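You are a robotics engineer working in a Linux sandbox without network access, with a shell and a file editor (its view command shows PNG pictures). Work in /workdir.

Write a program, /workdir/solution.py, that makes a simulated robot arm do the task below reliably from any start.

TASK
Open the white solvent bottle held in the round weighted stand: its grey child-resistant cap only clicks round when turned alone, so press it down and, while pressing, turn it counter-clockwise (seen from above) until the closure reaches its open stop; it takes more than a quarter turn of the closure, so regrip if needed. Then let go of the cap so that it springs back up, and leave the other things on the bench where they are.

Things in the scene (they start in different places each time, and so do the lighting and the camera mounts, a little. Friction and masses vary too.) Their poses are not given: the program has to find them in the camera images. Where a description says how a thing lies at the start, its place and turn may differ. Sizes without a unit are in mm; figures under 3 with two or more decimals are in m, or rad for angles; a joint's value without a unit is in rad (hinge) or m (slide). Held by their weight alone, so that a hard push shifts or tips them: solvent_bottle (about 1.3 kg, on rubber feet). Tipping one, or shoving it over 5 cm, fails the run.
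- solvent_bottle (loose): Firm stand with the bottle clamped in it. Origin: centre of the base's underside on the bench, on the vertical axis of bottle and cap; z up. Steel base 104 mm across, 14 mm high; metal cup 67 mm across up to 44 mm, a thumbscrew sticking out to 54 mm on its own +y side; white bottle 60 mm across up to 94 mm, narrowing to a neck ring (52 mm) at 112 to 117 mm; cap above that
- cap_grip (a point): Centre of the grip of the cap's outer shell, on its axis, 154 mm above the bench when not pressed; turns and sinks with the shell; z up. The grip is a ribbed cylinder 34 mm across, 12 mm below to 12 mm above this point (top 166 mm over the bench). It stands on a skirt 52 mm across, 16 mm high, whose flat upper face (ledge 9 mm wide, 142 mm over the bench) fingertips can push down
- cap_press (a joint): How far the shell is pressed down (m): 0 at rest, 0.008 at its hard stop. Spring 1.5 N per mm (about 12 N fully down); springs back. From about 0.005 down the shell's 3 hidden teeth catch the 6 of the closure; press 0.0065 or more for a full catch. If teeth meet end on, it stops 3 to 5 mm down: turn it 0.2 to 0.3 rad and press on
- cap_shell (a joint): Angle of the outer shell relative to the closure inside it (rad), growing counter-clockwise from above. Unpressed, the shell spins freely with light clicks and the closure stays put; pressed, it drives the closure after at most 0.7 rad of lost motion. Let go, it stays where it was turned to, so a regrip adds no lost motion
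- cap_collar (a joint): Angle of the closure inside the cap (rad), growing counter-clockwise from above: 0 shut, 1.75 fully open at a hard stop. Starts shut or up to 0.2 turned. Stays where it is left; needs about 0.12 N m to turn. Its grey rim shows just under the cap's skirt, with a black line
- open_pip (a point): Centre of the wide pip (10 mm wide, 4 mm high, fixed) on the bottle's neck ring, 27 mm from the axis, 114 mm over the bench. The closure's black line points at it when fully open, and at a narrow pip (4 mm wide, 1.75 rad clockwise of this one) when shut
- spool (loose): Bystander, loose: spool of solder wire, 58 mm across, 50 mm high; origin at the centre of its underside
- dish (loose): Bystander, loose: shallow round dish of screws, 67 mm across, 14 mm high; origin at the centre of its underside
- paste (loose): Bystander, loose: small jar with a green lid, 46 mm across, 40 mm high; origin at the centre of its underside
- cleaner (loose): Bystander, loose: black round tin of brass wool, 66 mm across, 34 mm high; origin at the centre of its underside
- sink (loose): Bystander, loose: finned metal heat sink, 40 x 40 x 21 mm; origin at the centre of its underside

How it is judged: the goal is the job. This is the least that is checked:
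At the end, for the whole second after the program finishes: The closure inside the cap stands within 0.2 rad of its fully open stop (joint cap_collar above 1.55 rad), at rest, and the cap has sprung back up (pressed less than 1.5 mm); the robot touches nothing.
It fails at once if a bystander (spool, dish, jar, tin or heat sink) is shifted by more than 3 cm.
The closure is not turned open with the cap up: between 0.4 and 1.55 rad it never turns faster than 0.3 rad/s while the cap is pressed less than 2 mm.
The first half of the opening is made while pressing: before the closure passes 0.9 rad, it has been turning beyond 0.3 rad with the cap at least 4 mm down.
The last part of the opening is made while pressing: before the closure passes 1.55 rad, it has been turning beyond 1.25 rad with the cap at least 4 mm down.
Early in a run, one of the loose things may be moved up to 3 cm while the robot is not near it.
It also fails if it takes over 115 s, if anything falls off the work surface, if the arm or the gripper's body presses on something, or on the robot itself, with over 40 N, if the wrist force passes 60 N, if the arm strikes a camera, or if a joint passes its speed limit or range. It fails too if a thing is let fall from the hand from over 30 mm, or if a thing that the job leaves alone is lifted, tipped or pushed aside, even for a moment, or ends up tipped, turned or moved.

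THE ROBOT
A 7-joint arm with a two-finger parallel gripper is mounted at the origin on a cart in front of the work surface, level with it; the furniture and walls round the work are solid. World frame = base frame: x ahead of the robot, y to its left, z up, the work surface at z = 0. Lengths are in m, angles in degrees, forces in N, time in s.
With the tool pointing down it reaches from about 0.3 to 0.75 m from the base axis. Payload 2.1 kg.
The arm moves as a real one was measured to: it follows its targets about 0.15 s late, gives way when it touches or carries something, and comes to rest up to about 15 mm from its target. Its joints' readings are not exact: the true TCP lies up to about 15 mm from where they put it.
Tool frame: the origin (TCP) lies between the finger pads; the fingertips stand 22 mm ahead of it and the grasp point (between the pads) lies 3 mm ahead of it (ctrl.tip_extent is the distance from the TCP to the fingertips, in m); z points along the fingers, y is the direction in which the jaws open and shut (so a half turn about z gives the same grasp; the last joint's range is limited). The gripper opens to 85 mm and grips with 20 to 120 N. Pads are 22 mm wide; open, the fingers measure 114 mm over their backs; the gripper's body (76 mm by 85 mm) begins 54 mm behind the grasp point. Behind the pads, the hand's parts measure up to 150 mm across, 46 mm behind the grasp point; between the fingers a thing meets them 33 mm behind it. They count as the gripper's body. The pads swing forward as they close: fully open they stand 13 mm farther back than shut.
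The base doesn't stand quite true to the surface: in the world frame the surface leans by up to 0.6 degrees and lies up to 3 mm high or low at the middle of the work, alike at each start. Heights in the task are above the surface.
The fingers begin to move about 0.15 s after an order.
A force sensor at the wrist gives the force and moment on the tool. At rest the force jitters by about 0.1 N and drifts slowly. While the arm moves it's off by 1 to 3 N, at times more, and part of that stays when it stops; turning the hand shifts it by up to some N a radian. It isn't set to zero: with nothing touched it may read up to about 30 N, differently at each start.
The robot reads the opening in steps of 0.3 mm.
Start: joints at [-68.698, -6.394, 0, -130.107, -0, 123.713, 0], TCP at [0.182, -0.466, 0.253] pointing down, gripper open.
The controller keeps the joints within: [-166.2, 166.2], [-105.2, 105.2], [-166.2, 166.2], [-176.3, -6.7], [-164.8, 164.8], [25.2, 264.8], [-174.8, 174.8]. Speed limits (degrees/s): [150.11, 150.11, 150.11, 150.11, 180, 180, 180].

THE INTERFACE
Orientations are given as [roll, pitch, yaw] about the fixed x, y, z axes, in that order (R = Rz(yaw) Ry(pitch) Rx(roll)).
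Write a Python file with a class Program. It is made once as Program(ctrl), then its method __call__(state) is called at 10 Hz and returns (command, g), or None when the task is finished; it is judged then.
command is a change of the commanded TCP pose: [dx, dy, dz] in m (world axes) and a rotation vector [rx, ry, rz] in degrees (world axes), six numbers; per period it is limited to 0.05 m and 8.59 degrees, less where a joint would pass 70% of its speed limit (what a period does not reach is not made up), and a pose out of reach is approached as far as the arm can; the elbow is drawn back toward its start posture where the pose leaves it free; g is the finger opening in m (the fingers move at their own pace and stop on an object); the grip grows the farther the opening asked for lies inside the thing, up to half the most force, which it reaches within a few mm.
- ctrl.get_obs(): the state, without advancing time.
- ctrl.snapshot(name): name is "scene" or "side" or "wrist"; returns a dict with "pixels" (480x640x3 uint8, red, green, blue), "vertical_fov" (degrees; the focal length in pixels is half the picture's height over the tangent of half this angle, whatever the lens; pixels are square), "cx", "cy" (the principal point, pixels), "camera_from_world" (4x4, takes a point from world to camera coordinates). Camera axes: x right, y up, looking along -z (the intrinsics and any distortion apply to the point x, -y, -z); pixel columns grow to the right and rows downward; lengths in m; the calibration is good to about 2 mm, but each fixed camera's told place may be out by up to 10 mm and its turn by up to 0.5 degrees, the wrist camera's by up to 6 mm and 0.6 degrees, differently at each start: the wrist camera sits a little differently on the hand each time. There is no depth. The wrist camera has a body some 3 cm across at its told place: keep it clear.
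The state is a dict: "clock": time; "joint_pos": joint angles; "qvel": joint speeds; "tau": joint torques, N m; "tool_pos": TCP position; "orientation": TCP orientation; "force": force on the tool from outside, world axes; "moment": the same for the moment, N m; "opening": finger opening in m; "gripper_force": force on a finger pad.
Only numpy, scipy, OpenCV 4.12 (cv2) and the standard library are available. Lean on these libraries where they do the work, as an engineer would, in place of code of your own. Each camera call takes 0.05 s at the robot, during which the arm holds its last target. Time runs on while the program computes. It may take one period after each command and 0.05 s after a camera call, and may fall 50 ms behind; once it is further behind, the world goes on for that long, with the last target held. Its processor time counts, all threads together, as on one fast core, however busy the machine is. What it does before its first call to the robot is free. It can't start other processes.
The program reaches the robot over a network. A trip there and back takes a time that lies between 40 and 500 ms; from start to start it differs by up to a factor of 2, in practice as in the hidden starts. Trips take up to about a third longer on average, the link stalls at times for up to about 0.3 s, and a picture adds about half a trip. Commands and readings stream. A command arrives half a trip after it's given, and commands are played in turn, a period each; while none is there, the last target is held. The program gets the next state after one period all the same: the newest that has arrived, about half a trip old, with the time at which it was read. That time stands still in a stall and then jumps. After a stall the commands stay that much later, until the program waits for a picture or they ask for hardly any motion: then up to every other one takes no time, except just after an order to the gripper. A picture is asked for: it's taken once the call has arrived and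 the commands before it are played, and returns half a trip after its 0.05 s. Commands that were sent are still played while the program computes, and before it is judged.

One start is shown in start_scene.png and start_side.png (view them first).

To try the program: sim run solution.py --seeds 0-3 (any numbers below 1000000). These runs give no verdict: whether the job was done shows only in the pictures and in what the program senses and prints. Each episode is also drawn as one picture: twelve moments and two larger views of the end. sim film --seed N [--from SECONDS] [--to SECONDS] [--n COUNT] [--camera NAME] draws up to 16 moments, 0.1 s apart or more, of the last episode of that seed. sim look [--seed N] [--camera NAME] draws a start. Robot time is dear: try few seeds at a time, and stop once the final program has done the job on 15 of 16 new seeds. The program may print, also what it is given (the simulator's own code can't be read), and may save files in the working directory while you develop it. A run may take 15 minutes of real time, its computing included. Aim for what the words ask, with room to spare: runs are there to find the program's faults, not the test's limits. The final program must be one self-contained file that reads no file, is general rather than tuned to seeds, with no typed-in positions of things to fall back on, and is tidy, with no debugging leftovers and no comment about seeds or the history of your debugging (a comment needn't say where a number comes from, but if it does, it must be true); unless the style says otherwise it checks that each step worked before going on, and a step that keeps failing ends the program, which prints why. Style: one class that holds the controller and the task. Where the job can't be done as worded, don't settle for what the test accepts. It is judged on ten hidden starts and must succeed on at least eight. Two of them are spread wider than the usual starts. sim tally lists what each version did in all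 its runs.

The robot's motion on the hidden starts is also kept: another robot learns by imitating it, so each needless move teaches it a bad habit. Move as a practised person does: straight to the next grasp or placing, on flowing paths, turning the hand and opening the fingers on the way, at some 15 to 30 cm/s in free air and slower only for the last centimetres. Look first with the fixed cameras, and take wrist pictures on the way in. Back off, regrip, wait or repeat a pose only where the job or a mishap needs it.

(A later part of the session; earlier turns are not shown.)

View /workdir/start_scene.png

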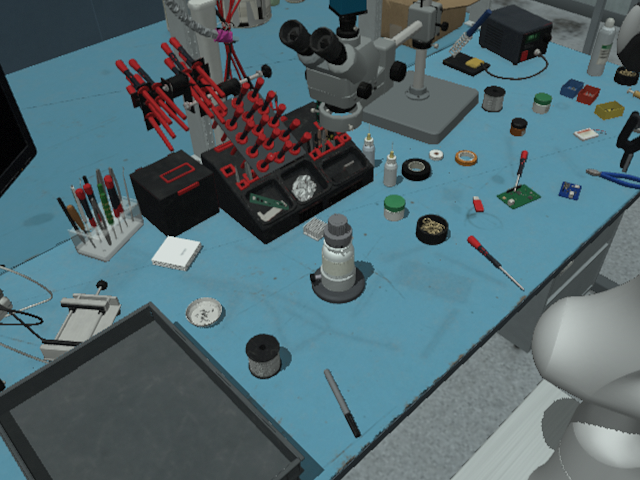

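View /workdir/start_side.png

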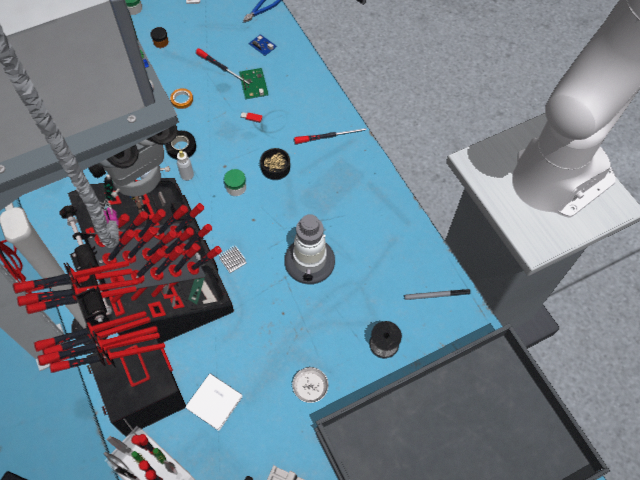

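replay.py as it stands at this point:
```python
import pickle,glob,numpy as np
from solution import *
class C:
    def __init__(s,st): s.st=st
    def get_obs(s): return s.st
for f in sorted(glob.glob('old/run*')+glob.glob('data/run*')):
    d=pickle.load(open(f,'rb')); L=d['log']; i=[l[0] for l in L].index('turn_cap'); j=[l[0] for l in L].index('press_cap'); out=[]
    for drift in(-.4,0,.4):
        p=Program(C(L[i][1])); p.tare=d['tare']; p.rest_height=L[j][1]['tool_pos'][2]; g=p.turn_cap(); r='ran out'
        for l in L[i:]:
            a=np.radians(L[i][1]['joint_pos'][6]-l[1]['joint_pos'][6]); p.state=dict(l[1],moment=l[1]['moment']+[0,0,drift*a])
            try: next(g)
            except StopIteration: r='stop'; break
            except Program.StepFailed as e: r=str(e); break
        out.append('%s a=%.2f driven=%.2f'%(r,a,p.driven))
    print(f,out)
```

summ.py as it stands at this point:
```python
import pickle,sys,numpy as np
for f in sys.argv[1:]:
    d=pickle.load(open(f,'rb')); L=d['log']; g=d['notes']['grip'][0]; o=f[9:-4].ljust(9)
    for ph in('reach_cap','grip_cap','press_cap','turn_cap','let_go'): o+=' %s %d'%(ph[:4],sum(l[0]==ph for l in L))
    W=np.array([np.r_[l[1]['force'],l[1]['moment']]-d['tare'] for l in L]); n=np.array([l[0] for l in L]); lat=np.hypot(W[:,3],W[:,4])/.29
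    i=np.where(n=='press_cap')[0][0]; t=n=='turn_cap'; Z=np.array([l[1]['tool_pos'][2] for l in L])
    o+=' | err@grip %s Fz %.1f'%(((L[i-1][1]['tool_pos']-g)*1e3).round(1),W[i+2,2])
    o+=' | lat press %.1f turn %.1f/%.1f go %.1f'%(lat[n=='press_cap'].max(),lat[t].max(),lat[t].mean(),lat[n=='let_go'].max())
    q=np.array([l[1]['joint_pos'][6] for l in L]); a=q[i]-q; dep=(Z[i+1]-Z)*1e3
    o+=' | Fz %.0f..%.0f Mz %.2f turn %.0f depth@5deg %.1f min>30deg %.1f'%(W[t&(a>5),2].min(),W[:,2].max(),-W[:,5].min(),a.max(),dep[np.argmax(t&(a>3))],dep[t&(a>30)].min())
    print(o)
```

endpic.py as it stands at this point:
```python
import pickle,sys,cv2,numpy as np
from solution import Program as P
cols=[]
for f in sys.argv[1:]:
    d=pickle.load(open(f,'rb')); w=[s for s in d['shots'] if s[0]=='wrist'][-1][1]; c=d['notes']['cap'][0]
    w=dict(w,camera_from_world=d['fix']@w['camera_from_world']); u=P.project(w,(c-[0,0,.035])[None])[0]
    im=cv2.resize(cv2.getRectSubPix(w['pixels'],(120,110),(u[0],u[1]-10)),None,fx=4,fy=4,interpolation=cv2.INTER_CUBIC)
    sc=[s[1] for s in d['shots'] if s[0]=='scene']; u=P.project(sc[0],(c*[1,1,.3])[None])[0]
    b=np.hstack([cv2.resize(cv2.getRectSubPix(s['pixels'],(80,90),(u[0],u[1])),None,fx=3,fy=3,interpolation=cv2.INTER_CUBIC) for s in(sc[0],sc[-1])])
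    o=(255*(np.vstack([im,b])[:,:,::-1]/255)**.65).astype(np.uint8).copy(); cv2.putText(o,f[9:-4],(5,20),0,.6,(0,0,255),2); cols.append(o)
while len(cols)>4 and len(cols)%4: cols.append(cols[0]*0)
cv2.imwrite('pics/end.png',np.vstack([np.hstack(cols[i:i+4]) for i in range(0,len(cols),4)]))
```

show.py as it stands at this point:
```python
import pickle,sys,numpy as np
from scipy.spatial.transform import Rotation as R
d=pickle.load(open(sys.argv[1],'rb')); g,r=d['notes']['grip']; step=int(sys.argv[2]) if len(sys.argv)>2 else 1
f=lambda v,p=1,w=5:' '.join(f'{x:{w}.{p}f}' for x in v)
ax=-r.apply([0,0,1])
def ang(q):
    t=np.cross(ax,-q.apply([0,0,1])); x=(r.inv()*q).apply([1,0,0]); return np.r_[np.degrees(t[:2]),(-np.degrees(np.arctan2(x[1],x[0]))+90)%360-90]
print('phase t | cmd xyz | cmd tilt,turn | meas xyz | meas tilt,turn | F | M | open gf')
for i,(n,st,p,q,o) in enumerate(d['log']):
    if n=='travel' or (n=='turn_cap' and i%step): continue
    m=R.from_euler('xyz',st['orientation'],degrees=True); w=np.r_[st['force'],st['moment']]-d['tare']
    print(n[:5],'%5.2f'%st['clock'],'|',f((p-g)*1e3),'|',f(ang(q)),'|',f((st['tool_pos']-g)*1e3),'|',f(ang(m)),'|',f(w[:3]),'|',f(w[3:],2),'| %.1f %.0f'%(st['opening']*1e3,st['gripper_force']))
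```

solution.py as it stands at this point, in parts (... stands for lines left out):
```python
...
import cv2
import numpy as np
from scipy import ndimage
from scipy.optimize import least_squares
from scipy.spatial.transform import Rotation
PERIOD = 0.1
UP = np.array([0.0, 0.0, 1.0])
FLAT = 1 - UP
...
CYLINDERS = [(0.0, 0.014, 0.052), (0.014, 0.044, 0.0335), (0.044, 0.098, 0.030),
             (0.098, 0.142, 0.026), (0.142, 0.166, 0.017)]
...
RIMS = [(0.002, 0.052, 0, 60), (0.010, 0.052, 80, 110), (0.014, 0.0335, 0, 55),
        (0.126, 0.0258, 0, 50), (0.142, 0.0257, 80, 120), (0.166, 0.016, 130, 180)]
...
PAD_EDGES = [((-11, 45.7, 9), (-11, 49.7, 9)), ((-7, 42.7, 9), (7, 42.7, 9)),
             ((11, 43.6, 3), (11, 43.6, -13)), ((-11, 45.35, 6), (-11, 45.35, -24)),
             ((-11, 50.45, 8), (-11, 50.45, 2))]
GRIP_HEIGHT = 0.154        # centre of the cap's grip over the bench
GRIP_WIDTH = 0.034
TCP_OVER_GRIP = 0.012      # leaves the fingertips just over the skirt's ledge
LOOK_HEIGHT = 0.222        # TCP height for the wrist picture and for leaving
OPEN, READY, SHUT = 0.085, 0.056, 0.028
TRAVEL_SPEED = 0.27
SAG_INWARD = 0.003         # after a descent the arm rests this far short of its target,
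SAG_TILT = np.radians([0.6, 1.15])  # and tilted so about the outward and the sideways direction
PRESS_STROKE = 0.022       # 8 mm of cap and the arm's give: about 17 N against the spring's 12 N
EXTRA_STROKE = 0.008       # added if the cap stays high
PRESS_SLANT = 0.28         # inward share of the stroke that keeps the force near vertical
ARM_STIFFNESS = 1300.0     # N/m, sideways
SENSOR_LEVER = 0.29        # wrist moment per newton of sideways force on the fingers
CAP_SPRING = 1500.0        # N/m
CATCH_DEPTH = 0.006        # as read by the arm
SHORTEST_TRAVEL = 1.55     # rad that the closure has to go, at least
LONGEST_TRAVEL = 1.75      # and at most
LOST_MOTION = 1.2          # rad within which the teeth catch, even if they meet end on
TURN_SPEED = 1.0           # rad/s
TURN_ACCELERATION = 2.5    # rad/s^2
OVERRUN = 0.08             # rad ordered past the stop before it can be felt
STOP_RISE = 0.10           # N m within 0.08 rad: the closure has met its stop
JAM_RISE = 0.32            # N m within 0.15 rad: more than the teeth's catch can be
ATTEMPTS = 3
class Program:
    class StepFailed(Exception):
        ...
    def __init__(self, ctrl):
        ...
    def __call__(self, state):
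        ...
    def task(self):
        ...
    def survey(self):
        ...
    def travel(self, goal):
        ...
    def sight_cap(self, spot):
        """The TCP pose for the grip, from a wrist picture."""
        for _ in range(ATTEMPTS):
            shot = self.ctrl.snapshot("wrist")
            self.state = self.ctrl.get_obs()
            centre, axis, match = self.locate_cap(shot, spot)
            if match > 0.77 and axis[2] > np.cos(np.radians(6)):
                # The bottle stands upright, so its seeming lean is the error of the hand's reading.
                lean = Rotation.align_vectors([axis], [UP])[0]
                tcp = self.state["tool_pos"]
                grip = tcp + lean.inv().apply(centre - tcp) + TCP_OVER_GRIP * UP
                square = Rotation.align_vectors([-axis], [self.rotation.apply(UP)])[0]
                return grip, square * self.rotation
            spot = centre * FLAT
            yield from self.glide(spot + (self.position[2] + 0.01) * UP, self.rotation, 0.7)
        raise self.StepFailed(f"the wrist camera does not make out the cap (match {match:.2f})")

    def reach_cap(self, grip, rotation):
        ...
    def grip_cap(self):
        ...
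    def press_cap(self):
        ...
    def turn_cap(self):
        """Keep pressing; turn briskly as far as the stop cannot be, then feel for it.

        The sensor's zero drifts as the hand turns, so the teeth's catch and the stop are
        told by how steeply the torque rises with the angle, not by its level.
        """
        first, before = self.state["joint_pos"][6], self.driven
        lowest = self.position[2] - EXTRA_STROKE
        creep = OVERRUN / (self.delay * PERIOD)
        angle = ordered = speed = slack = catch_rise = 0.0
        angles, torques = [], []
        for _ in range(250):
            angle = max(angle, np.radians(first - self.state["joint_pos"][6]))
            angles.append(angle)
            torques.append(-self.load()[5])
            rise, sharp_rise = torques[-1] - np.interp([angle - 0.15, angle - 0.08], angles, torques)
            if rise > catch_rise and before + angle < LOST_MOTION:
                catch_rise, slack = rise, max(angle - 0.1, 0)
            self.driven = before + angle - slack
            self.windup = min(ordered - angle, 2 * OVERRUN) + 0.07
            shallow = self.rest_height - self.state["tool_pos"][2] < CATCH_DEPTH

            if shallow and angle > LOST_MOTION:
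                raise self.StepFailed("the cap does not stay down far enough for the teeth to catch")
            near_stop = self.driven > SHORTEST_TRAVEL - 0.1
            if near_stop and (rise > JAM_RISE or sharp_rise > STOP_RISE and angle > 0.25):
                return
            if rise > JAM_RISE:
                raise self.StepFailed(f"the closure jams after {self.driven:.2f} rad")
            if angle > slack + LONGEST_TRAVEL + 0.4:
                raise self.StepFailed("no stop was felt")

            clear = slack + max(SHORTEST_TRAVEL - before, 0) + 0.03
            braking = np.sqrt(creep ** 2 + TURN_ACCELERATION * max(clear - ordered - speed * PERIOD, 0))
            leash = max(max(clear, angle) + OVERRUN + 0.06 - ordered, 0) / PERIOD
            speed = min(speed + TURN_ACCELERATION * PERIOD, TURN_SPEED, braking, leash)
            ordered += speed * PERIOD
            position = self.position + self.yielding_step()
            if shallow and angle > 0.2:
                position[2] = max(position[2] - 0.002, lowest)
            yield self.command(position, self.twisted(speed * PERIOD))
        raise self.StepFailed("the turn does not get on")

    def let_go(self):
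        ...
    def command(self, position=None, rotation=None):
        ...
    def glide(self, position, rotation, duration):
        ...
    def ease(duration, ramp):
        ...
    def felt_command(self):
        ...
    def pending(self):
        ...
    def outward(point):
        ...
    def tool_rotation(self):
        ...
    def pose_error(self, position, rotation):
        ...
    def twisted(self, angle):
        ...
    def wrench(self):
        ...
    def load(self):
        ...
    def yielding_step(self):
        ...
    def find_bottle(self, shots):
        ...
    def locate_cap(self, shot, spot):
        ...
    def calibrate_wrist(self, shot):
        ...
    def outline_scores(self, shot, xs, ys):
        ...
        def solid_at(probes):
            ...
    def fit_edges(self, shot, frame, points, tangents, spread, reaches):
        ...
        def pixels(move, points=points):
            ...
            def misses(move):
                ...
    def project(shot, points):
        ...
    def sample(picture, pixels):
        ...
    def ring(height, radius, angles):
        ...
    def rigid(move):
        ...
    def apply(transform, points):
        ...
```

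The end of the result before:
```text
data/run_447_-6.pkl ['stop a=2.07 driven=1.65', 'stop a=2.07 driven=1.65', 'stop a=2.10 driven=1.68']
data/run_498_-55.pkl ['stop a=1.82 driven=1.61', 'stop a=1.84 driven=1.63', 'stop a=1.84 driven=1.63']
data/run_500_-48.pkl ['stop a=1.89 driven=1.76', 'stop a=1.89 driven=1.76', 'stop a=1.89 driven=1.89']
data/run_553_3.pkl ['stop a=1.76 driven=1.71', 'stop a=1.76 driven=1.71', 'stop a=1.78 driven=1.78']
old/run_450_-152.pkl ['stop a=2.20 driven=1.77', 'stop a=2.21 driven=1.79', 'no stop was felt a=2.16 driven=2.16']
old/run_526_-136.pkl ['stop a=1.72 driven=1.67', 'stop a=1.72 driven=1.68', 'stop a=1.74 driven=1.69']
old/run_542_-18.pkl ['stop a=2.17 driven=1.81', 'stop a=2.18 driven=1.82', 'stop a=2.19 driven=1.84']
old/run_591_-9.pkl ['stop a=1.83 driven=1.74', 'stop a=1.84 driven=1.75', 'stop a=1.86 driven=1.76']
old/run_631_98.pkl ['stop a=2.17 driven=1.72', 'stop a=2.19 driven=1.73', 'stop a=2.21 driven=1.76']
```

```bash
cd /workdir; python3 - <<'E'
s=open('solution.py').read()
s=s.replace("if angle > slack + LONGEST_TRAVEL + 0.4:","if angle > LOST_MOTION + LONGEST_TRAVEL:")
s=s.replace("catch_rise, slack = rise, max(angle - 0.1, 0)","catch_rise, slack = rise, np.clip(angle - 0.1, 0, angles[-2])")
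open('solution.py','w').write(s)
E
python3 replay.py | cut -c1-120; mv data/run_* old/
cat solution.py wrap.txt > dev.py; sim run dev.py --seeds 5 | grep -v drawn
k=9; for o in "0.013,-0.033" "-0.013,0.033" "0.033,0.013" "-0.033,-0.013"; do cat dev.py > dev_off.py; cat >> dev_off.py <<E
    def find_bottle(s,shots):
        p,m=super().find_bottle(shots); return p+[$o,0],m
E
sim run dev_off.py --seeds $k | grep -v drawn; k=$((k+1)); done; python3 summ.py data/run_*; python3 endpic.py data/run_*
```

View /workdir/pics/end.png

```text
data/run_447_-6.pkl ['stop a=2.07 driven=1.65', 'stop a=2.07 driven=1.65', 'stop a=2.10 driven=1.68']
data/run_498_-55.pkl ['stop a=1.82 driven=1.61', 'stop a=1.84 driven=1.63', 'stop a=1.84 driven=1.63']
data/run_500_-48.pkl ['stop a=1.89 driven=1.76', 'stop a=1.89 driven=1.76', 'stop a=1.89 driven=1.89']
data/run_553_3.pkl ['stop a=1.76 driven=1.71', 'stop a=1.76 driven=1.71', 'stop a=1.78 driven=1.78']
old/run_450_-152.pkl ['stop a=2.20 driven=1.78', 'stop a=2.21 driven=1.79', 'stop a=2.22 driven=2.22']
old/run_526_-136.pkl ['stop a=1.72 driven=1.67', 'stop a=1.72 driven=1.68', 'stop a=1.74 driven=1.69']
old/run_542_-18.pkl ['stop a=2.17 driven=1.81', 'stop a=2.18 driven=1.82', 'stop a=2.19 driven=1.84']
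old/run_591_-9.pkl ['stop a=1.83 driven=1.74', 'stop a=1.84 driven=1.75', 'stop a=1.86 driven=1.76']
old/run_631_98.pkl ['stop a=2.17 driven=1.73', 'stop a=2.19 driven=1.75', 'stop a=2.21 driven=1.77']
seed 5: ran (15.42 s, 0.12 s of it while the program computed)
  peaks (forces smoothed over 0.04 s; joint_speed as a share of its limit): {'wrist_N': 17.52, 'joint_speed': 0.32}
  printed:
    cap [500.2 -48.9 155. ] [-0.24  1.47] 0.96 spot [ 0.502 -0.042  0.   ] delay 6
    driven 1.72
    Done: the closure is at its open stop and the cap is let go.
    cap [500.  -48.7 155.3] [0.04 1.92] 0.94 spot [ 0.493 -0.044  0.   ] delay 6
    data/run_500_-48.pkl
1 run
seed 9: ran (13.88 s, 0.12 s of it while the program computed)
  peaks (forces smoothed over 0.04 s; joint_speed as a share of its limit): {'wrist_N': 16.45, 'joint_speed': 0.32}
  printed:
    cap [554.1 -21.  154.5] [-0.28  1.39] 0.89 spot [ 0.563 -0.036  0.   ] delay 5
    driven 1.69
    Done: the closure is at its open stop and the cap is let go.
    cap [553.5 -21.4 155.9] [0.03 1.88] 0.96 spot [ 0.547 -0.016  0.   ] delay 5
    data/run_554_-20.pkl
1 run
seed 10: ran (16.05 s, 0.34 s of it while the program computed)
  peaks (forces smoothed over 0.04 s; joint_speed as a share of its limit): {'wrist_N': 16.17, 'joint_speed': 0.32}
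  printed:
    cap [ 537.3 -142.   161.1] [-0.56  2.52] 0.84 spot [ 0.525 -0.093  0.   ] delay 5
    driven 1.79
    Done: the closure is at its open stop and the cap is let go.
    cap [ 537.4 -145.4  156.6] [0.06 2.14] 0.96 spot [ 0.533 -0.142  0.   ] delay 5
    data/run_537_-141.pkl
1 run
seed 11: ran (14.26 s, 0.12 s of it while the program computed)
  peaks (forces smoothed over 0.04 s; joint_speed as a share of its limit): {'wrist_N': 17.16, 'joint_speed': 0.32}
  printed:
    cap [480.8 -61.7 155.4] [-0.58  1.65] 0.95 spot [ 0.514 -0.044  0.   ] delay 4
    driven 1.79
    Done: the closure is at its open stop and the cap is let go.
    cap [479.9 -60.9 156.6] [-0.12  1.49] 0.97 spot [ 0.473 -0.056  0.   ] delay 4
    data/run_480_-61.pkl
1 run
seed 12: ran (15.52 s, 0.12 s of it while the program computed)
  peaks (forces smoothed over 0.04 s; joint_speed as a share of its limit): {'wrist_N': 16.4, 'joint_speed': 0.32}
  printed:
    cap [546.3 141.5 154.2] [-0.83  1.55] 0.91 spot [0.508 0.134 0.   ] delay 5
    driven 1.76
    Done: the closure is at its open stop and the cap is let go.
    cap [546.7 139.8 153.6] [-0.48  1.88] 0.91 spot [0.538 0.143 0.   ] delay 5
    data/run_546_141.pkl
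1 run
480_-61   reac 15 grip 6 pres 7 turn 40 let_ 14 | err@grip [ 0.3 -0.1  0.8] Fz 0.6 | lat press 1.0 turn 2.5/1.6 go 3.4 | Fz 16..18 Mz 0.31 turn 105 depth@5deg 7.9 min>30deg 7.9
500_-48   reac 13 grip 7 pres 8 turn 43 let_ 14 | err@grip [0.9 0.1 1. ] Fz 1.0 | lat press 0.8 turn 2.7/1.8 go 3.4 | Fz 16..18 Mz 0.09 turn 108 depth@5deg 7.9 min>30deg 7.8
537_-141  reac 18 grip 8 pres 9 turn 49 let_ 14 | err@grip [ 0.3 -1.1 -0.6] Fz 1.5 | lat press 1.1 turn 3.6/2.1 go 3.4 | Fz 11..16 Mz 0.11 turn 143 depth@5deg 7.8 min>30deg 7.5
546_141   reac 17 grip 6 pres 7 turn 44 let_ 14 | err@grip [ 0.6 -1.5 -0.8] Fz 2.2 | lat press 1.9 turn 3.6/1.8 go 2.8 | Fz 15..16 Mz 0.85 turn 138 depth@5deg 7.1 min>30deg 7.1
554_-20   reac 13 grip 6 pres 7 turn 35 let_ 14 | err@grip [ 1.1 -0.1  0.4] Fz 1.5 | lat press 1.4 turn 2.6/1.8 go 3.2 | Fz 14..17 Mz 0.43 turn 100 depth@5deg 7.6 min>30deg 7.5
```

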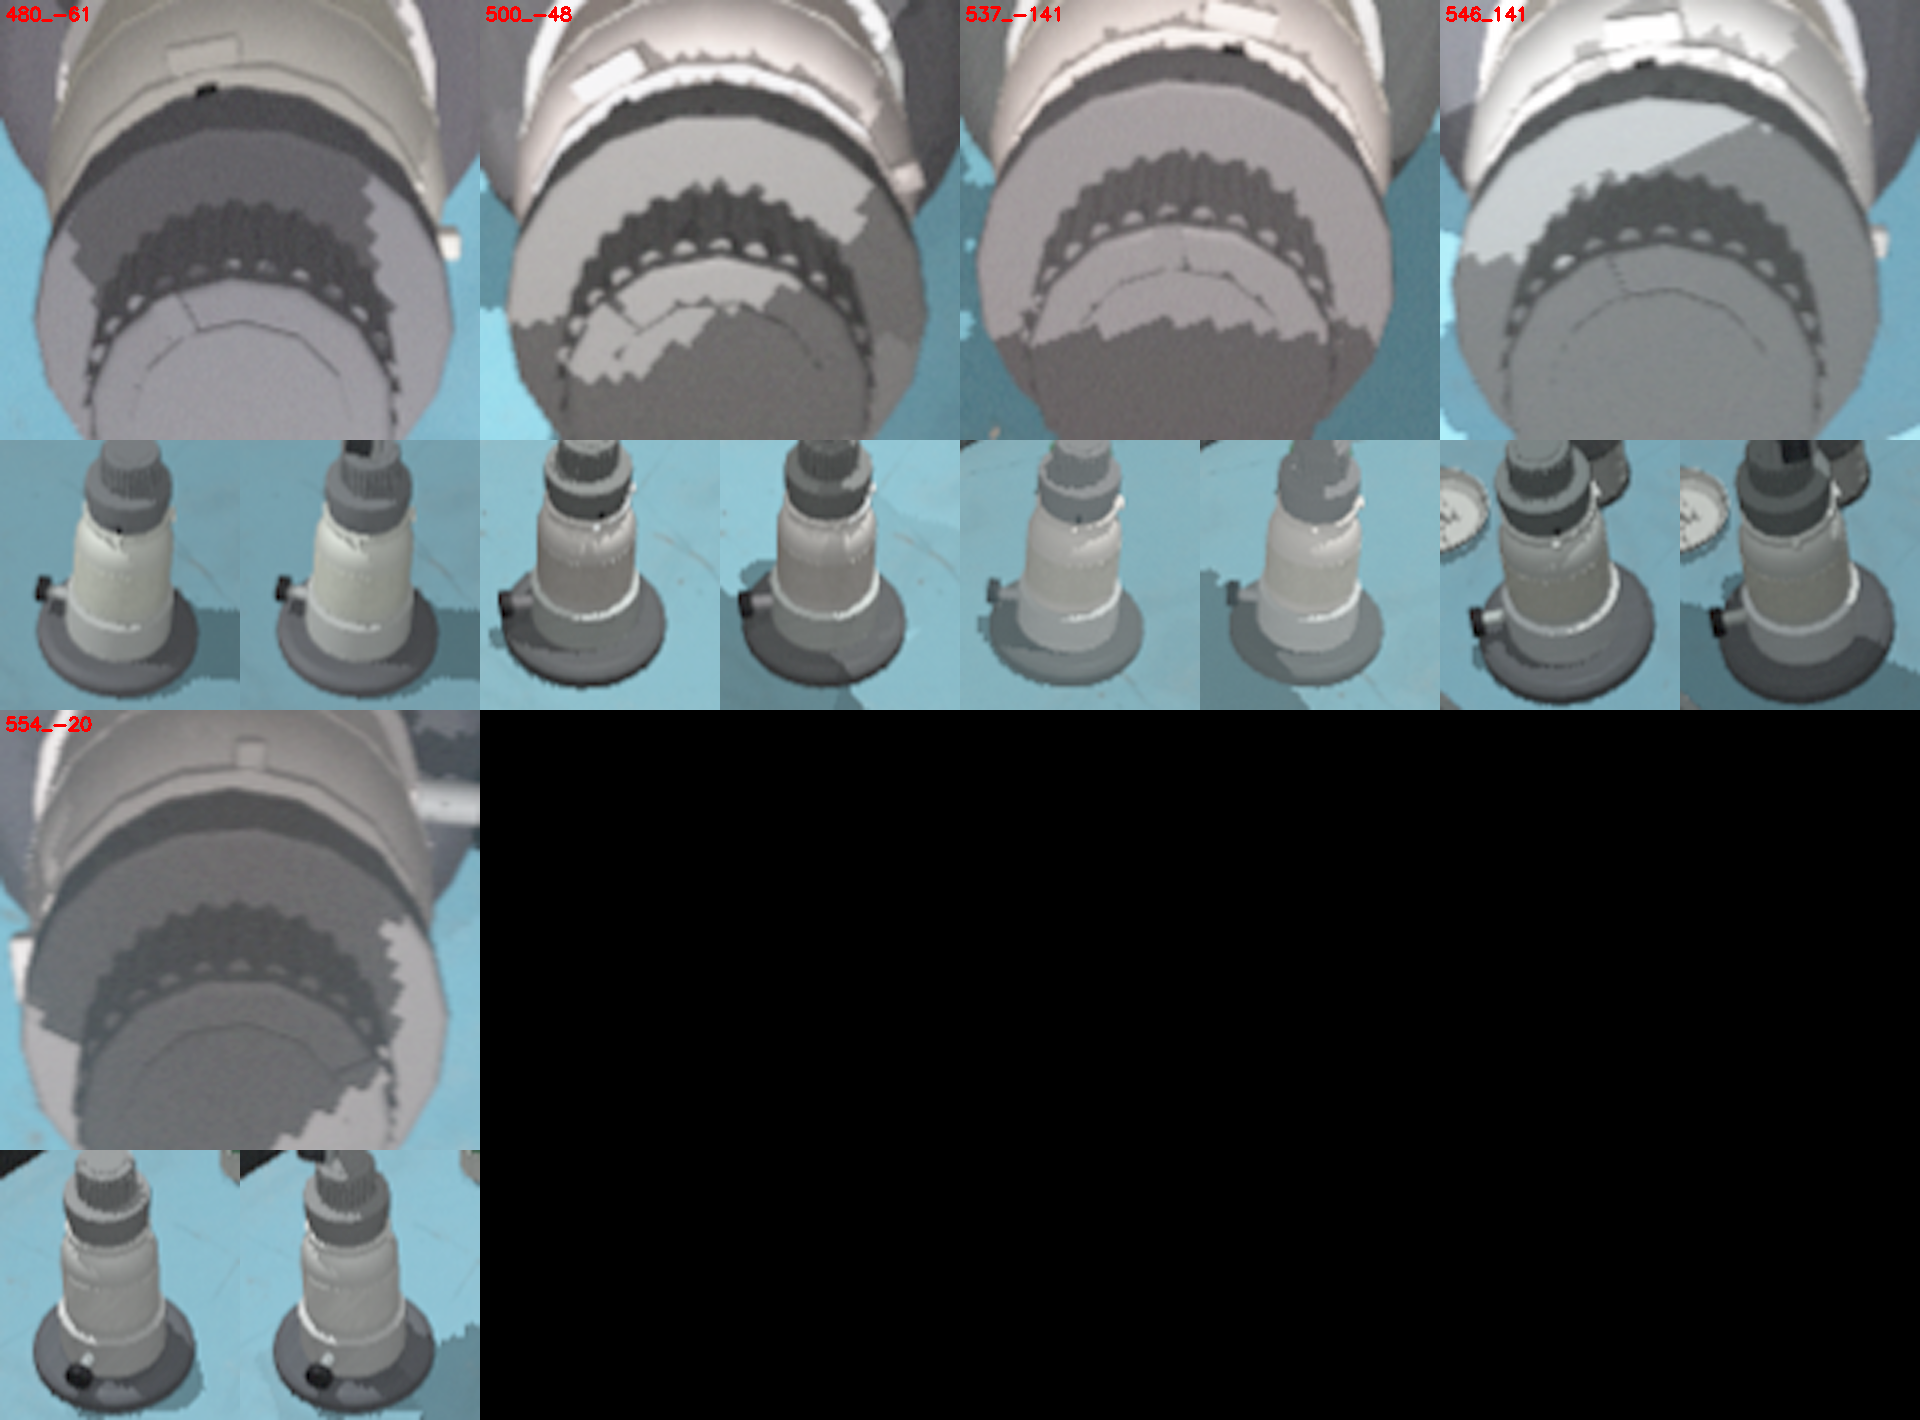

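```bash
cd /workdir; python3 - <<'E'
import pickle,numpy as np,cv2,glob
np.set_printoptions(precision=2,suppress=True,linewidth=250)
ims=[]
for f in sorted(glob.glob('data/run*')):
    d=pickle.load(open(f,'rb')); L=[l for l in d['log'] if l[0] in('turn_cap','let_go')]
    a=np.array([L[0][1]['joint_pos'][6]-l[1]['joint_pos'][6] for l in L]); m=np.array([d['tare'][5]-l[1]['moment'][2] for l in L])
    print(f,' '.join('%.0f:%.2f'%x for x in zip(a,m)),'peak over free %.2f'%(m.max()-m[-1]))
    if '500' not in f: ims.append([s for s in d['shots'] if s[0]=='wrist'][1][1]['pixels'][:,:,::-1])
cv2.imwrite('pics/w.png',np.vstack([np.hstack(ims[:2]),np.hstack(ims[2:])]))
E
```

View /workdir/pics/w.png

```text
data/run_480_-61.pkl 0:0.00 -0:0.01 -0:0.01 -0:0.01 -0:0.02 0:0.05 3:0.14 7:0.13 12:0.12 18:0.13 23:0.13 28:0.12 33:0.11 40:0.12 46:0.10 51:0.10 58:0.09 63:0.10 68:0.09 73:0.08 76:0.08 79:0.07 82:0.08 84:0.07 86:0.08 87:0.06 88:0.07 90:0.07 91:0.07 92:0.06 93:0.07 94:0.06 95:0.07 96:0.05 97:0.08 98:0.06 99:0.06 100:0.07 101:0.07 101:0.08 103:0.17 103:0.23 104:0.28 105:0.31 105:0.25 103:-0.02 100:-0.04 99:-0.04 98:-0.06 98:-0.07 98:-0.05 98:-0.07 98:-0.05 98:-0.06 peak over free 0.37
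data/run_500_-48.pkl 0:-0.00 -0:-0.02 -0:-0.00 -0:-0.01 -0:0.01 -0:0.01 -0:0.02 3:0.01 8:-0.00 13:0.09 17:0.09 24:0.05 30:0.03 35:0.01 41:-0.03 47:-0.04 53:-0.07 58:-0.09 63:-0.13 69:-0.16 74:-0.20 79:-0.20 82:-0.22 86:-0.22 89:-0.24 90:-0.25 92:-0.26 94:-0.26 95:-0.26 95:-0.27 96:-0.27 97:-0.27 98:-0.29 99:-0.29 99:-0.29 100:-0.29 101:-0.29 101:-0.29 102:-0.30 103:-0.29 104:-0.29 104:-0.24 105:-0.20 106:-0.13 107:-0.09 107:-0.06 108:-0.02 108:0.03 109:-0.06 107:-0.34 104:-0.39 102:-0.41 102:-0.42 102:-0.40 102:-0.40 102:-0.40 102:-0.40 peak over free 0.49
data/run_537_-141.pkl 0:0.00 -0:-0.00 0:0.02 0:0.03 -0:0.02 -0:0.01 0:0.03 1:0.03 5:0.07 9:0.06 15:0.05 19:0.04 26:0.03 32:0.01 36:0.01 42:0.11 47:0.09 54:0.06 60:0.04 65:0.02 70:-0.02 75:-0.03 81:-0.07 87:-0.11 92:-0.13 99:-0.18 103:-0.19 108:-0.22 113:-0.26 116:-0.27 119:-0.29 120:-0.29 122:-0.30 124:-0.31 125:-0.32 125:-0.33 127:-0.33 128:-0.35 128:-0.36 129:-0.35 130:-0.38 131:-0.37 132:-0.37 133:-0.38 134:-0.38 135:-0.40 136:-0.40 137:-0.40 138:-0.34 139:-0.27 139:-0.22 140:-0.15 141:-0.19 142:-0.16 143:-0.17 143:-0.24 143:-0.24 138:-0.48 137:-0.50 137:-0.50 137:-0.50 137:-0.51 137:-0.51 peak over free 0.61
data/run_546_141.pkl 0:-0.00 0:0.01 -0:0.02 -0:0.02 -0:0.03 1:0.04 4:0.04 7:0.05 12:0.06 18:0.07 23:0.10 30:0.12 35:0.15 41:0.27 46:0.30 52:0.32 58:0.35 64:0.37 70:0.40 75:0.43 80:0.46 87:0.48 93:0.50 98:0.52 103:0.54 108:0.55 112:0.56 115:0.57 118:0.58 120:0.57 122:0.59 123:0.58 124:0.59 125:0.58 126:0.58 127:0.60 128:0.58 129:0.59 130:0.59 131:0.59 132:0.60 133:0.61 134:0.60 135:0.67 136:0.70 136:0.74 137:0.81 138:0.85 138:0.79 137:0.58 136:0.53 135:0.48 134:0.46 134:0.48 134:0.47 134:0.46 134:0.48 134:0.47 peak over free 0.38
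data/run_554_-20.pkl 0:0.02 -0:0.01 -0:0.02 -0:0.01 -0:0.00 1:0.03 3:0.13 7:0.14 12:0.13 17:0.14 23:0.13 28:0.12 34:0.13 39:0.12 45:0.12 51:0.11 57:0.13 63:0.12 68:0.13 72:0.13 76:0.13 80:0.13 83:0.12 85:0.13 87:0.12 88:0.12 89:0.13 90:0.13 91:0.13 92:0.13 93:0.13 93:0.12 95:0.14 96:0.13 97:0.19 97:0.25 98:0.31 99:0.38 100:0.43 100:0.40 99:0.12 97:0.06 95:0.02 95:0.02 95:0.00 95:0.01 95:0.01 95:0.01 95:0.00 peak over free 0.43
```

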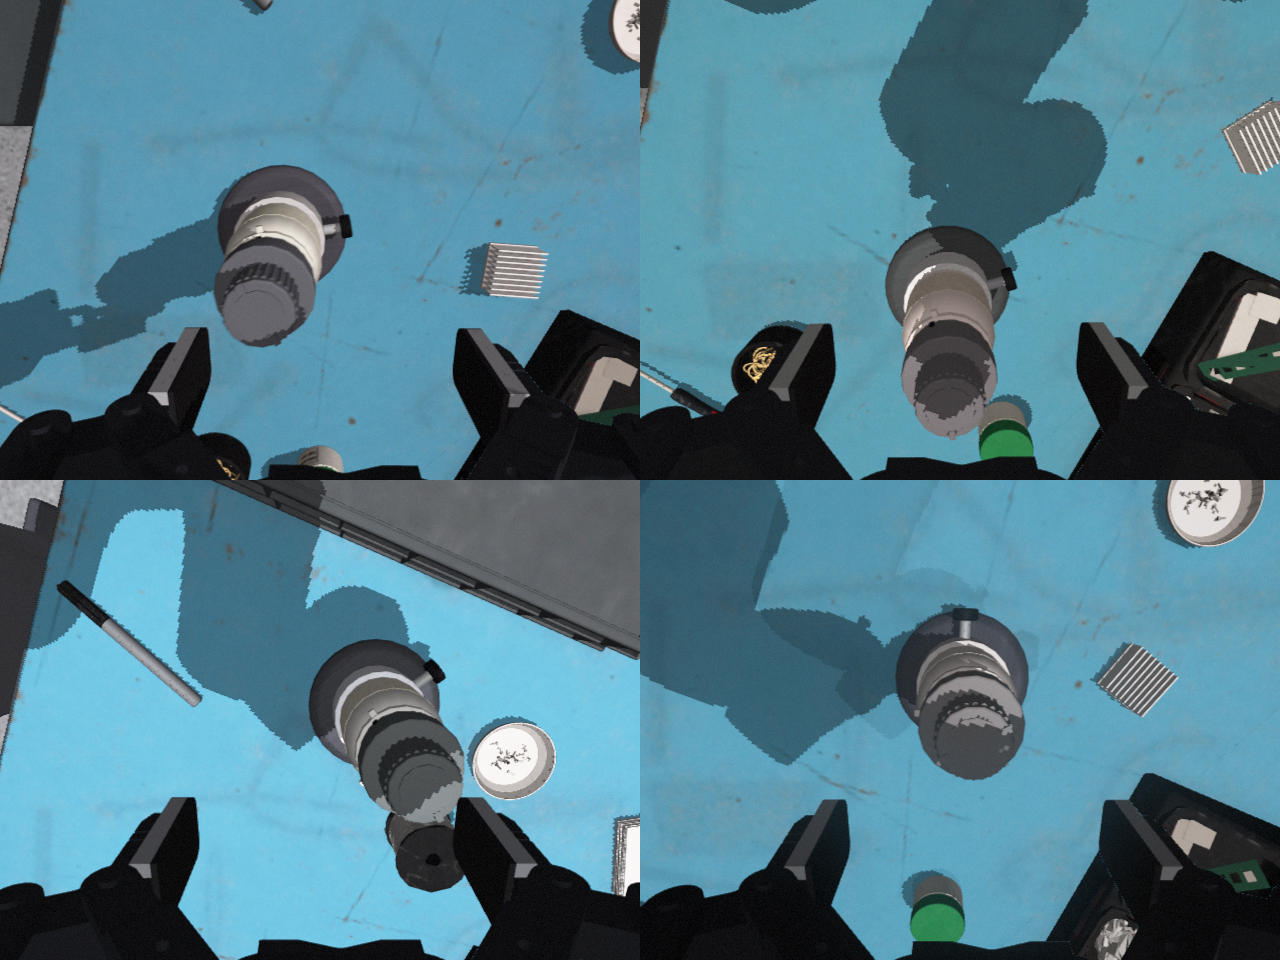

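```bash
cd /workdir; python3 - <<'E'
s=open('solution.py').read()
s=s.replace('''            if match > 0.77 and axis[2] > np.cos(np.radians(6)):
''','''            tcp = self.state["tool_pos"]
            well_placed = np.hypot(*(centre - tcp)[:2]) < 0.035
            if match > (0.77 if well_placed else 0.87) and axis[2] > np.cos(np.radians(6)):
''').replace('''                tcp = self.state["tool_pos"]
                grip =''','''                grip =''')
open('solution.py','w').write(s)
E
mv data/run_* old/; cat solution.py wrap.txt > dev.py; cat dev.py > dev_off.py; cat >> dev_off.py <<E
    def press_cap(s):
        yield from s.glide(s.position,s.twisted(0.21),0.6)
        for _ in range(6): yield s.command()
        yield from super().press_cap()
E
sim run dev_off.py --seeds 9 | grep -v drawn; python3 show.py data/run_* | sed -n '30,100p'
```

```text
seed 9: ran (16.2 s, 0.23 s of it while the program computed)
  peaks (forces smoothed over 0.04 s; joint_speed as a share of its limit): {'wrist_N': 19.15, 'joint_speed': 0.32}
  printed:
    cap [554.7 -20.3 155.8] [-0.48  1.49] 0.97 spot [ 0.55  -0.003  0.   ] delay 5
    driven 1.77
    Done: the closure is at its open stop and the cap is let go.
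    cap [554.6 -21.9 155.6] [-0.19  2.41] 0.97 spot [ 0.546 -0.016  0.   ] delay 5
    data/run_554_-20.pkl
1 run
press  7.01 |   2.9  -0.7   0.0 |  -0.7  -1.2  12.0 |   0.8  -0.4  -0.7 |  -0.9  -0.0  10.0 |  -2.2   1.2   3.1 |  0.31  0.44 -0.01 | 31.9 59
press  7.09 |   2.9  -0.7   0.0 |  -0.7  -1.2  12.0 |   0.8  -0.4  -0.8 |  -0.9  -0.0  10.7 |  -1.6   0.9   2.8 |  0.27  0.38 -0.02 | 31.9 59
press  7.21 |   2.9  -0.7   0.0 |  -0.7  -1.2  12.0 |   0.8  -0.4  -0.8 |  -1.0  -0.0  11.1 |  -1.5   0.9   2.8 |  0.31  0.39 -0.00 | 31.9 59
press  7.31 |   2.8  -0.7  -0.3 |  -0.7  -1.2  12.0 |   0.8  -0.4  -0.8 |  -1.0  -0.0  11.2 |  -2.1   1.1   3.1 |  0.35  0.49 -0.02 | 31.9 59
press  7.41 |   2.1  -0.7  -2.8 |  -0.7  -1.2  12.0 |   0.9  -0.3  -0.8 |  -1.1  -0.0  11.3 |  -2.2   1.4   3.2 |  0.45  0.51  0.00 | 31.9 59
press  7.50 |   0.7  -0.7  -7.9 |  -0.7  -1.2  12.0 |   0.9  -0.3  -0.8 |  -1.2  -0.0  11.3 |  -2.2   1.4   2.9 |  0.48  0.50  0.00 | 31.9 59
press  7.61 |  -1.1  -0.6 -14.1 |  -0.7  -1.2  12.0 |   0.9  -0.3  -0.8 |  -1.2  -0.0  11.3 |  -1.8   1.6   2.9 |  0.50  0.42 -0.03 | 31.9 59
press  7.71 |  -2.5  -0.6 -19.2 |  -0.7  -1.2  12.0 |   0.9  -0.3  -0.8 |  -1.3  -0.0  11.4 |  -2.0   1.9   3.2 |  0.58  0.48 -0.00 | 31.9 59
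press  7.81 |  -3.2  -0.5 -21.7 |  -0.7  -1.2  12.0 |   0.9  -0.3  -0.9 |  -1.3  -0.0  11.4 |  -1.9   1.8   3.1 |  0.63  0.38  0.01 | 31.9 59
press  7.89 |  -3.3  -0.5 -22.0 |  -0.7  -1.2  12.0 |   0.7  -0.2  -1.5 |  -1.3  -0.1  11.4 |  -1.1   2.0   4.0 |  0.58  0.26 -0.00 | 31.9 59
turn_  8.01 |  -2.9  -0.2 -22.0 |  -0.7  -1.2  13.4 |   0.6  -0.2  -3.4 |  -1.4  -0.4  11.4 |  -3.3   2.1  14.4 |  0.60  0.85 -0.01 | 31.9 61
turn_  8.09 |  -3.0  -0.0 -22.0 |  -0.7  -1.2  16.3 |   0.4  -0.2  -3.9 |  -1.4  -0.5  11.4 |  -3.2   1.8  16.7 |  0.51  0.83 -0.01 | 31.9 61
turn_  8.20 |  -3.3   0.1 -22.0 |  -0.7  -1.2  20.6 |   0.2  -0.2  -4.3 |  -1.4  -0.7  11.5 |  -3.0   2.0  18.9 |  0.52  0.81 -0.03 | 31.9 61
turn_  8.30 |  -3.7   0.3 -22.0 |  -0.7  -1.2  26.3 |   0.1  -0.1  -4.4 |  -1.5  -0.9  11.5 |  -2.8   2.2  18.9 |  0.55  0.77 -0.03 | 31.9 61
turn_  8.41 |  -4.1   0.4 -22.0 |  -0.7  -1.2  32.1 |   0.1  -0.1  -4.5 |  -1.5  -0.9  11.9 |  -3.3   2.1  18.7 |  0.49  0.83 -0.05 | 31.9 61
turn_  8.51 |  -4.3   0.5 -22.0 |  -0.7  -1.2  37.8 |   0.1  -0.1  -4.5 |  -1.5  -0.9  13.4 |  -3.1   2.1  18.9 |  0.52  0.81  0.01 | 31.9 61
turn_  8.61 |  -4.2   0.7 -22.0 |  -0.7  -1.2  43.5 |   0.1  -0.0  -4.7 |  -1.5  -1.0  16.3 |  -1.9   2.1  15.6 |  0.48  0.44  0.07 | 31.9 61
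turn_  8.70 |  -3.9   0.7 -22.0 |  -0.7  -1.2  49.3 |  -0.2   0.1  -6.4 |  -1.5  -1.2  20.2 |   0.6   1.7  11.1 |  0.29 -0.26  0.01 | 31.9 60
turn_  8.79 |  -4.2   0.9 -22.0 |  -0.7  -1.2  55.0 |  -0.0   0.0  -7.2 |  -1.4  -1.3  24.9 |  -2.3   2.1  15.3 |  0.42  0.57  0.00 | 31.9 61
turn_  8.91 |  -4.3   1.1 -22.0 |  -0.7  -1.2  60.7 |  -0.1   0.0  -7.2 |  -1.4  -1.3  31.3 |  -0.2   2.5  15.7 |  0.65  0.35  0.01 | 31.9 61
turn_  9.00 |  -4.5   1.4 -22.0 |  -0.7  -1.2  66.5 |  -0.1   0.0  -7.2 |  -1.4  -1.3  36.4 |  -1.2   3.0  15.4 |  0.73  0.31  0.02 | 31.9 61
turn_  9.11 |  -4.6   1.6 -22.0 |  -0.7  -1.2  72.2 |  -0.1   0.1  -7.2 |  -1.4  -1.3  42.6 |  -2.1   2.1  15.2 |  0.75  0.35  0.01 | 31.9 61
turn_  9.21 |  -4.7   1.8 -22.0 |  -0.7  -1.2  77.9 |  -0.1   0.2  -7.2 |  -1.4  -1.3  48.3 |  -1.3   2.7  15.8 |  0.69  0.36  0.01 | 31.9 61
turn_  9.30 |  -4.8   1.9 -22.0 |  -0.7  -1.2  83.6 |  -0.0   0.3  -7.2 |  -1.4  -1.3  53.5 |  -1.6   2.3  14.9 |  0.59  0.42  0.01 | 31.9 61
turn_  9.38 |  -5.0   2.1 -22.0 |  -0.7  -1.2  89.2 |  -0.0   0.3  -7.2 |  -1.4  -1.3  57.8 |  -1.8   2.3  15.1 |  0.53  0.48 -0.00 | 31.9 61
turn_  9.50 |  -5.2   2.2 -22.0 |  -0.7  -1.2  94.9 |  -0.1   0.4  -7.2 |  -1.4  -1.3  64.9 |  -2.9   1.2  15.6 |  0.50  0.59 -0.13 | 31.9 61
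turn_  9.61 |  -5.4   2.3 -22.0 |  -0.7  -1.2 100.6 |  -0.1   0.5  -7.2 |  -1.4  -1.3  71.0 |  -3.5   2.0  16.6 |  0.47  0.64 -0.14 | 31.9 61
turn_  9.71 |  -5.6   2.5 -22.0 |  -0.7  -1.2 106.4 |  -0.1   0.5  -7.2 |  -1.4  -1.3  76.6 |  -2.4   1.3  16.6 |  0.45  0.70 -0.15 | 31.9 61
turn_  9.80 |  -5.9   2.6 -22.0 |  -0.7  -1.2 112.1 |  -0.2   0.5  -7.2 |  -1.3  -1.3  81.8 |  -2.5   0.9  17.1 |  0.43  0.75 -0.15 | 31.9 61
turn_  9.88 |  -6.1   2.7 -22.0 |  -0.7  -1.2 117.8 |  -0.2   0.5  -7.2 |  -1.3  -1.3  86.0 |  -2.4   0.6  17.2 |  0.41  0.73 -0.15 | 31.9 61
turn_ 10.00 |  -6.3   2.8 -22.0 |  -0.7  -1.2 123.6 |  -0.3   0.5  -7.2 |  -1.3  -1.3  93.1 |  -2.9   1.8  16.6 |  0.39  0.70 -0.16 | 31.9 61
turn_ 10.11 |  -6.5   2.9 -22.0 |  -0.7  -1.2 128.9 |  -0.4   0.5  -7.3 |  -1.3  -1.3  99.3 |  -2.9   1.0  16.9 |  0.33  0.68 -0.16 | 31.9 61
turn_ 10.21 |  -6.6   3.0 -22.0 |  -0.7  -1.2 133.6 |  -0.5   0.5  -7.3 |  -1.2  -1.3 105.0 |  -2.6   1.6  17.1 |  0.29  0.67 -0.17 | 31.9 61
turn_ 10.30 |  -6.8   3.0 -22.0 |  -0.7  -1.2 137.6 |  -0.5   0.5  -7.3 |  -1.2  -1.3 110.2 |  -1.6   0.7  16.4 |  0.25  0.65 -0.17 | 31.9 61
turn_ 10.38 |  -7.0   3.1 -22.0 |  -0.7  -1.2 140.9 |  -0.6   0.5  -7.3 |  -1.2  -1.3 115.0 |  -1.8   1.3  16.7 |  0.21  0.65 -0.18 | 31.9 61
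turn_ 10.48 |  -7.2   3.1 -22.0 |  -0.7  -1.2 143.6 |  -0.6   0.4  -7.3 |  -1.2  -1.3 120.7 |  -2.4   1.2  16.7 |  0.17  0.63 -0.19 | 31.9 61
turn_ 10.61 |  -7.4   3.1 -22.0 |  -0.7  -1.2 145.7 |  -0.7   0.4  -7.3 |  -1.2  -1.3 127.2 |  -2.2   0.7  16.5 |  0.11  0.59 -0.18 | 31.9 61
turn_ 10.68 |  -7.5   3.1 -22.0 |  -0.7  -1.2 147.2 |  -0.7   0.4  -7.3 |  -1.2  -1.3 130.4 |  -2.4   0.2  15.8 |  0.09  0.57 -0.19 | 31.9 61
turn_ 10.81 |  -7.7   3.1 -22.0 |  -0.7  -1.2 148.2 |  -0.7   0.3  -7.3 |  -1.2  -1.3 135.9 |  -1.9   0.8  16.3 | -0.01  0.52 -0.21 | 31.9 61
turn_ 10.91 |  -7.8   3.0 -22.0 |  -0.7  -1.2 149.1 |  -0.8   0.3  -7.3 |  -1.2  -1.3 139.3 |  -1.3  -0.5  16.7 | -0.08  0.48 -0.20 | 31.9 61
turn_ 10.98 |  -7.9   3.0 -22.0 |  -0.7  -1.2 150.1 |  -0.8   0.3  -7.3 |  -1.2  -1.3 141.4 |  -1.5   0.1  16.9 | -0.14  0.45 -0.20 | 31.9 61
turn_ 11.07 |  -8.0   2.9 -22.0 |  -0.7  -1.2 151.0 |  -0.8   0.3  -7.3 |  -1.2  -1.3 143.6 |  -2.4   0.1  16.5 | -0.20  0.40 -0.20 | 31.9 61
turn_ 11.21 |  -8.1   2.8 -22.0 |  -0.7  -1.2 151.9 |  -0.8   0.3  -7.3 |  -1.2  -1.3 145.8 |  -1.4  -0.5  16.2 | -0.26  0.36 -0.20 | 31.9 61
turn_ 11.30 |  -8.2   2.7 -22.0 |  -0.7  -1.2 152.8 |  -0.8   0.3  -7.3 |  -1.2  -1.3 146.9 |  -1.3  -0.6  16.5 | -0.29  0.31 -0.21 | 31.9 61
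turn_ 11.41 |  -8.3   2.7 -22.0 |  -0.7  -1.2 153.7 |  -0.8   0.3  -7.3 |  -1.2  -1.3 148.0 |  -1.1  -0.2  16.3 | -0.20  0.27 -0.21 | 31.9 61
turn_ 11.51 |  -8.3   2.7 -22.0 |  -0.7  -1.2 154.6 |  -0.8   0.2  -7.3 |  -1.2  -1.3 149.0 |  -1.1  -0.2  16.5 | -0.09  0.25 -0.20 | 31.9 61
turn_ 11.61 |  -8.4   2.7 -22.0 |  -0.7  -1.2 155.6 |  -0.9   0.2  -7.3 |  -1.2  -1.3 150.0 |  -1.5  -0.0  16.4 | -0.03  0.22 -0.19 | 31.9 61
turn_ 11.70 |  -8.4   2.8 -22.0 |  -0.7  -1.2 156.5 |  -0.9   0.2  -7.3 |  -1.1  -1.3 150.8 |  -1.2   0.5  15.9 |  0.04  0.20 -0.20 | 31.9 61
turn_ 11.80 |  -8.5   2.8 -22.0 |  -0.7  -1.2 157.4 |  -0.9   0.1  -7.3 |  -1.1  -1.3 151.7 |  -1.1   1.1  16.2 |  0.04  0.18 -0.19 | 31.9 61
turn_ 11.91 |  -8.5   2.8 -22.0 |  -0.7  -1.2 158.3 |  -0.9   0.1  -7.3 |  -1.1  -1.3 152.7 |  -1.0   0.4  16.4 |  0.03  0.15 -0.20 | 31.9 61
turn_ 12.00 |  -8.5   2.8 -22.0 |  -0.7  -1.2 159.2 |  -0.9   0.1  -7.3 |  -1.1  -1.3 153.6 |  -0.6   0.4  16.7 |  0.01  0.14 -0.21 | 31.9 61
turn_ 12.11 |  -8.6   2.7 -22.0 |  -0.7  -1.2 160.1 |  -0.9   0.1  -7.3 |  -1.1  -1.3 154.6 |  -1.0   0.9  15.9 | -0.00  0.11 -0.19 | 31.9 61
turn_ 12.12 |  -8.6   2.7 -22.0 |  -0.7  -1.2 161.1 |  -0.9   0.1  -7.3 |  -1.1  -1.3 154.6 |  -0.9   1.1  15.7 | -0.00  0.10 -0.20 | 31.9 61
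turn_ 12.31 |  -8.6   2.7 -22.0 |  -0.7  -1.2 162.0 |  -0.9   0.1  -7.3 |  -1.1  -1.3 156.4 |  -0.6   0.5  16.3 | -0.01  0.07 -0.19 | 31.9 61
turn_ 12.39 |  -8.6   2.7 -22.0 |  -0.7  -1.2 162.9 |  -0.9   0.1  -7.3 |  -1.1  -1.3 157.1 |  -0.5   0.9  16.2 | -0.01  0.06 -0.21 | 31.9 61
turn_ 12.50 |  -8.6   2.7 -22.0 |  -0.7  -1.2 163.8 |  -0.9   0.1  -7.3 |  -1.1  -1.3 158.0 |  -0.6   0.5  16.1 | -0.01  0.04 -0.28 | 31.9 61
let_g 12.59 |  -8.6   2.7 -21.2 |  -0.7  -1.2 162.5 |  -0.9   0.1  -7.3 |  -1.1  -1.3 158.7 |  -0.3   0.6  16.1 | -0.00  0.03 -0.34 | 31.9 61
let_g 12.71 |  -8.6   2.7 -16.0 |  -0.7  -1.2 157.1 |  -0.9   0.1  -7.3 |  -1.1  -1.3 159.6 |  -0.3   0.5  16.0 | -0.00  0.01 -0.42 | 31.9 61
let_g 12.80 |  -8.6   2.7  -8.0 |  -0.7  -1.2 155.7 |  -0.9   0.1  -7.3 |  -1.1  -1.3 160.3 |  -0.9   0.6  15.9 | -0.01  0.00 -0.48 | 31.9 61
let_g 12.89 |  -8.6   2.7  -2.8 |  -0.7  -1.2 155.7 |  -0.9   0.1  -7.3 |  -1.0  -1.3 161.1 |  -0.5   0.3  16.1 | -0.03 -0.01 -0.51 | 31.9 61
let_g 13.01 |  -8.6   2.7  -2.0 |  -0.7  -1.2 155.7 |  -0.9   0.1  -7.2 |  -1.0  -1.3 161.4 |  -0.2   0.4  15.5 | -0.03 -0.08 -0.45 | 31.9 61
let_g 13.09 |  -8.6   2.7  -1.6 |  -0.7  -1.2 155.7 |  -0.9  -0.0  -7.1 |  -0.9  -1.3 160.9 |   0.2   0.9  11.5 |  0.07 -0.23 -0.31 | 31.9 60
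let_g 13.19 |  -8.6   2.7   1.5 |  -0.7  -1.2 155.7 |  -0.8  -0.0  -6.7 |  -0.7  -1.3 159.0 |  -0.5  -0.3   7.4 | -0.02 -0.13 -0.20 | 31.9 60
let_g 13.31 |  -8.6   2.7   8.9 |  -0.7  -1.2 155.7 |  -0.6   0.0  -4.5 |  -0.7  -1.5 157.7 |  -2.5   0.1   6.6 | -0.00  0.68 -0.14 | 31.9 60
let_g 13.41 |  -8.6   2.7  20.1 |  -0.7  -1.2 155.7 |  -1.0   0.1  -1.5 |  -0.7  -1.6 157.4 |  -1.8   0.4   4.0 | -0.05  0.39 -0.10 | 31.9 59
let_g 13.47 |  -8.6   2.7  32.7 |  -0.7  -1.2 155.7 |  -1.3   0.1  -0.7 |  -0.7  -1.7 157.3 |  -0.6   0.6   3.0 | -0.05  0.04 -0.09 | 31.9 59
let_g 13.60 |  -8.6   2.7  43.8 |  -0.7  -1.2 155.7 |  -2.1   0.4  -1.4 |  -0.6  -1.6 157.2 |  -1.6   1.0  -0.1 |  0.07  0.08 -0.07 | 47.8 0
let_g 13.71 |  -8.6   2.7  51.2 |  -0.7  -1.2 155.7 |  -2.1   0.9  -1.0 |  -0.6  -1.6 157.2 |  -1.3   0.7  -0.9 |  0.07  0.04 -0.07 | 63.7 0
let_g 13.81 |  -8.6   2.7  54.3 |  -0.7  -1.2 155.7 |  -1.9   0.9   3.9 |  -0.6  -1.9 157.1 |  -1.4   0.9  -1.2 |  0.06  0.07 -0.07 | 77.3 0
let_g 13.90 |  -8.6   2.7  54.7 |  -0.7  -1.2 155.7 |  -1.9   0.7  13.9 |  -0.7  -2.0 157.0 |  -1.4   0.3  -0.6 |  0.06  0.07 -0.08 | 85.1 0
 14.01 |  -8.6   2.7  54.7 |  -0.7  -1.2 155.7 |  -1.9   0.5  30.2 |  -0.8  -2.2 156.8 |  -2.3   1.0   0.4 |  0.06  0.04 -0.08 | 85.1 0
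```

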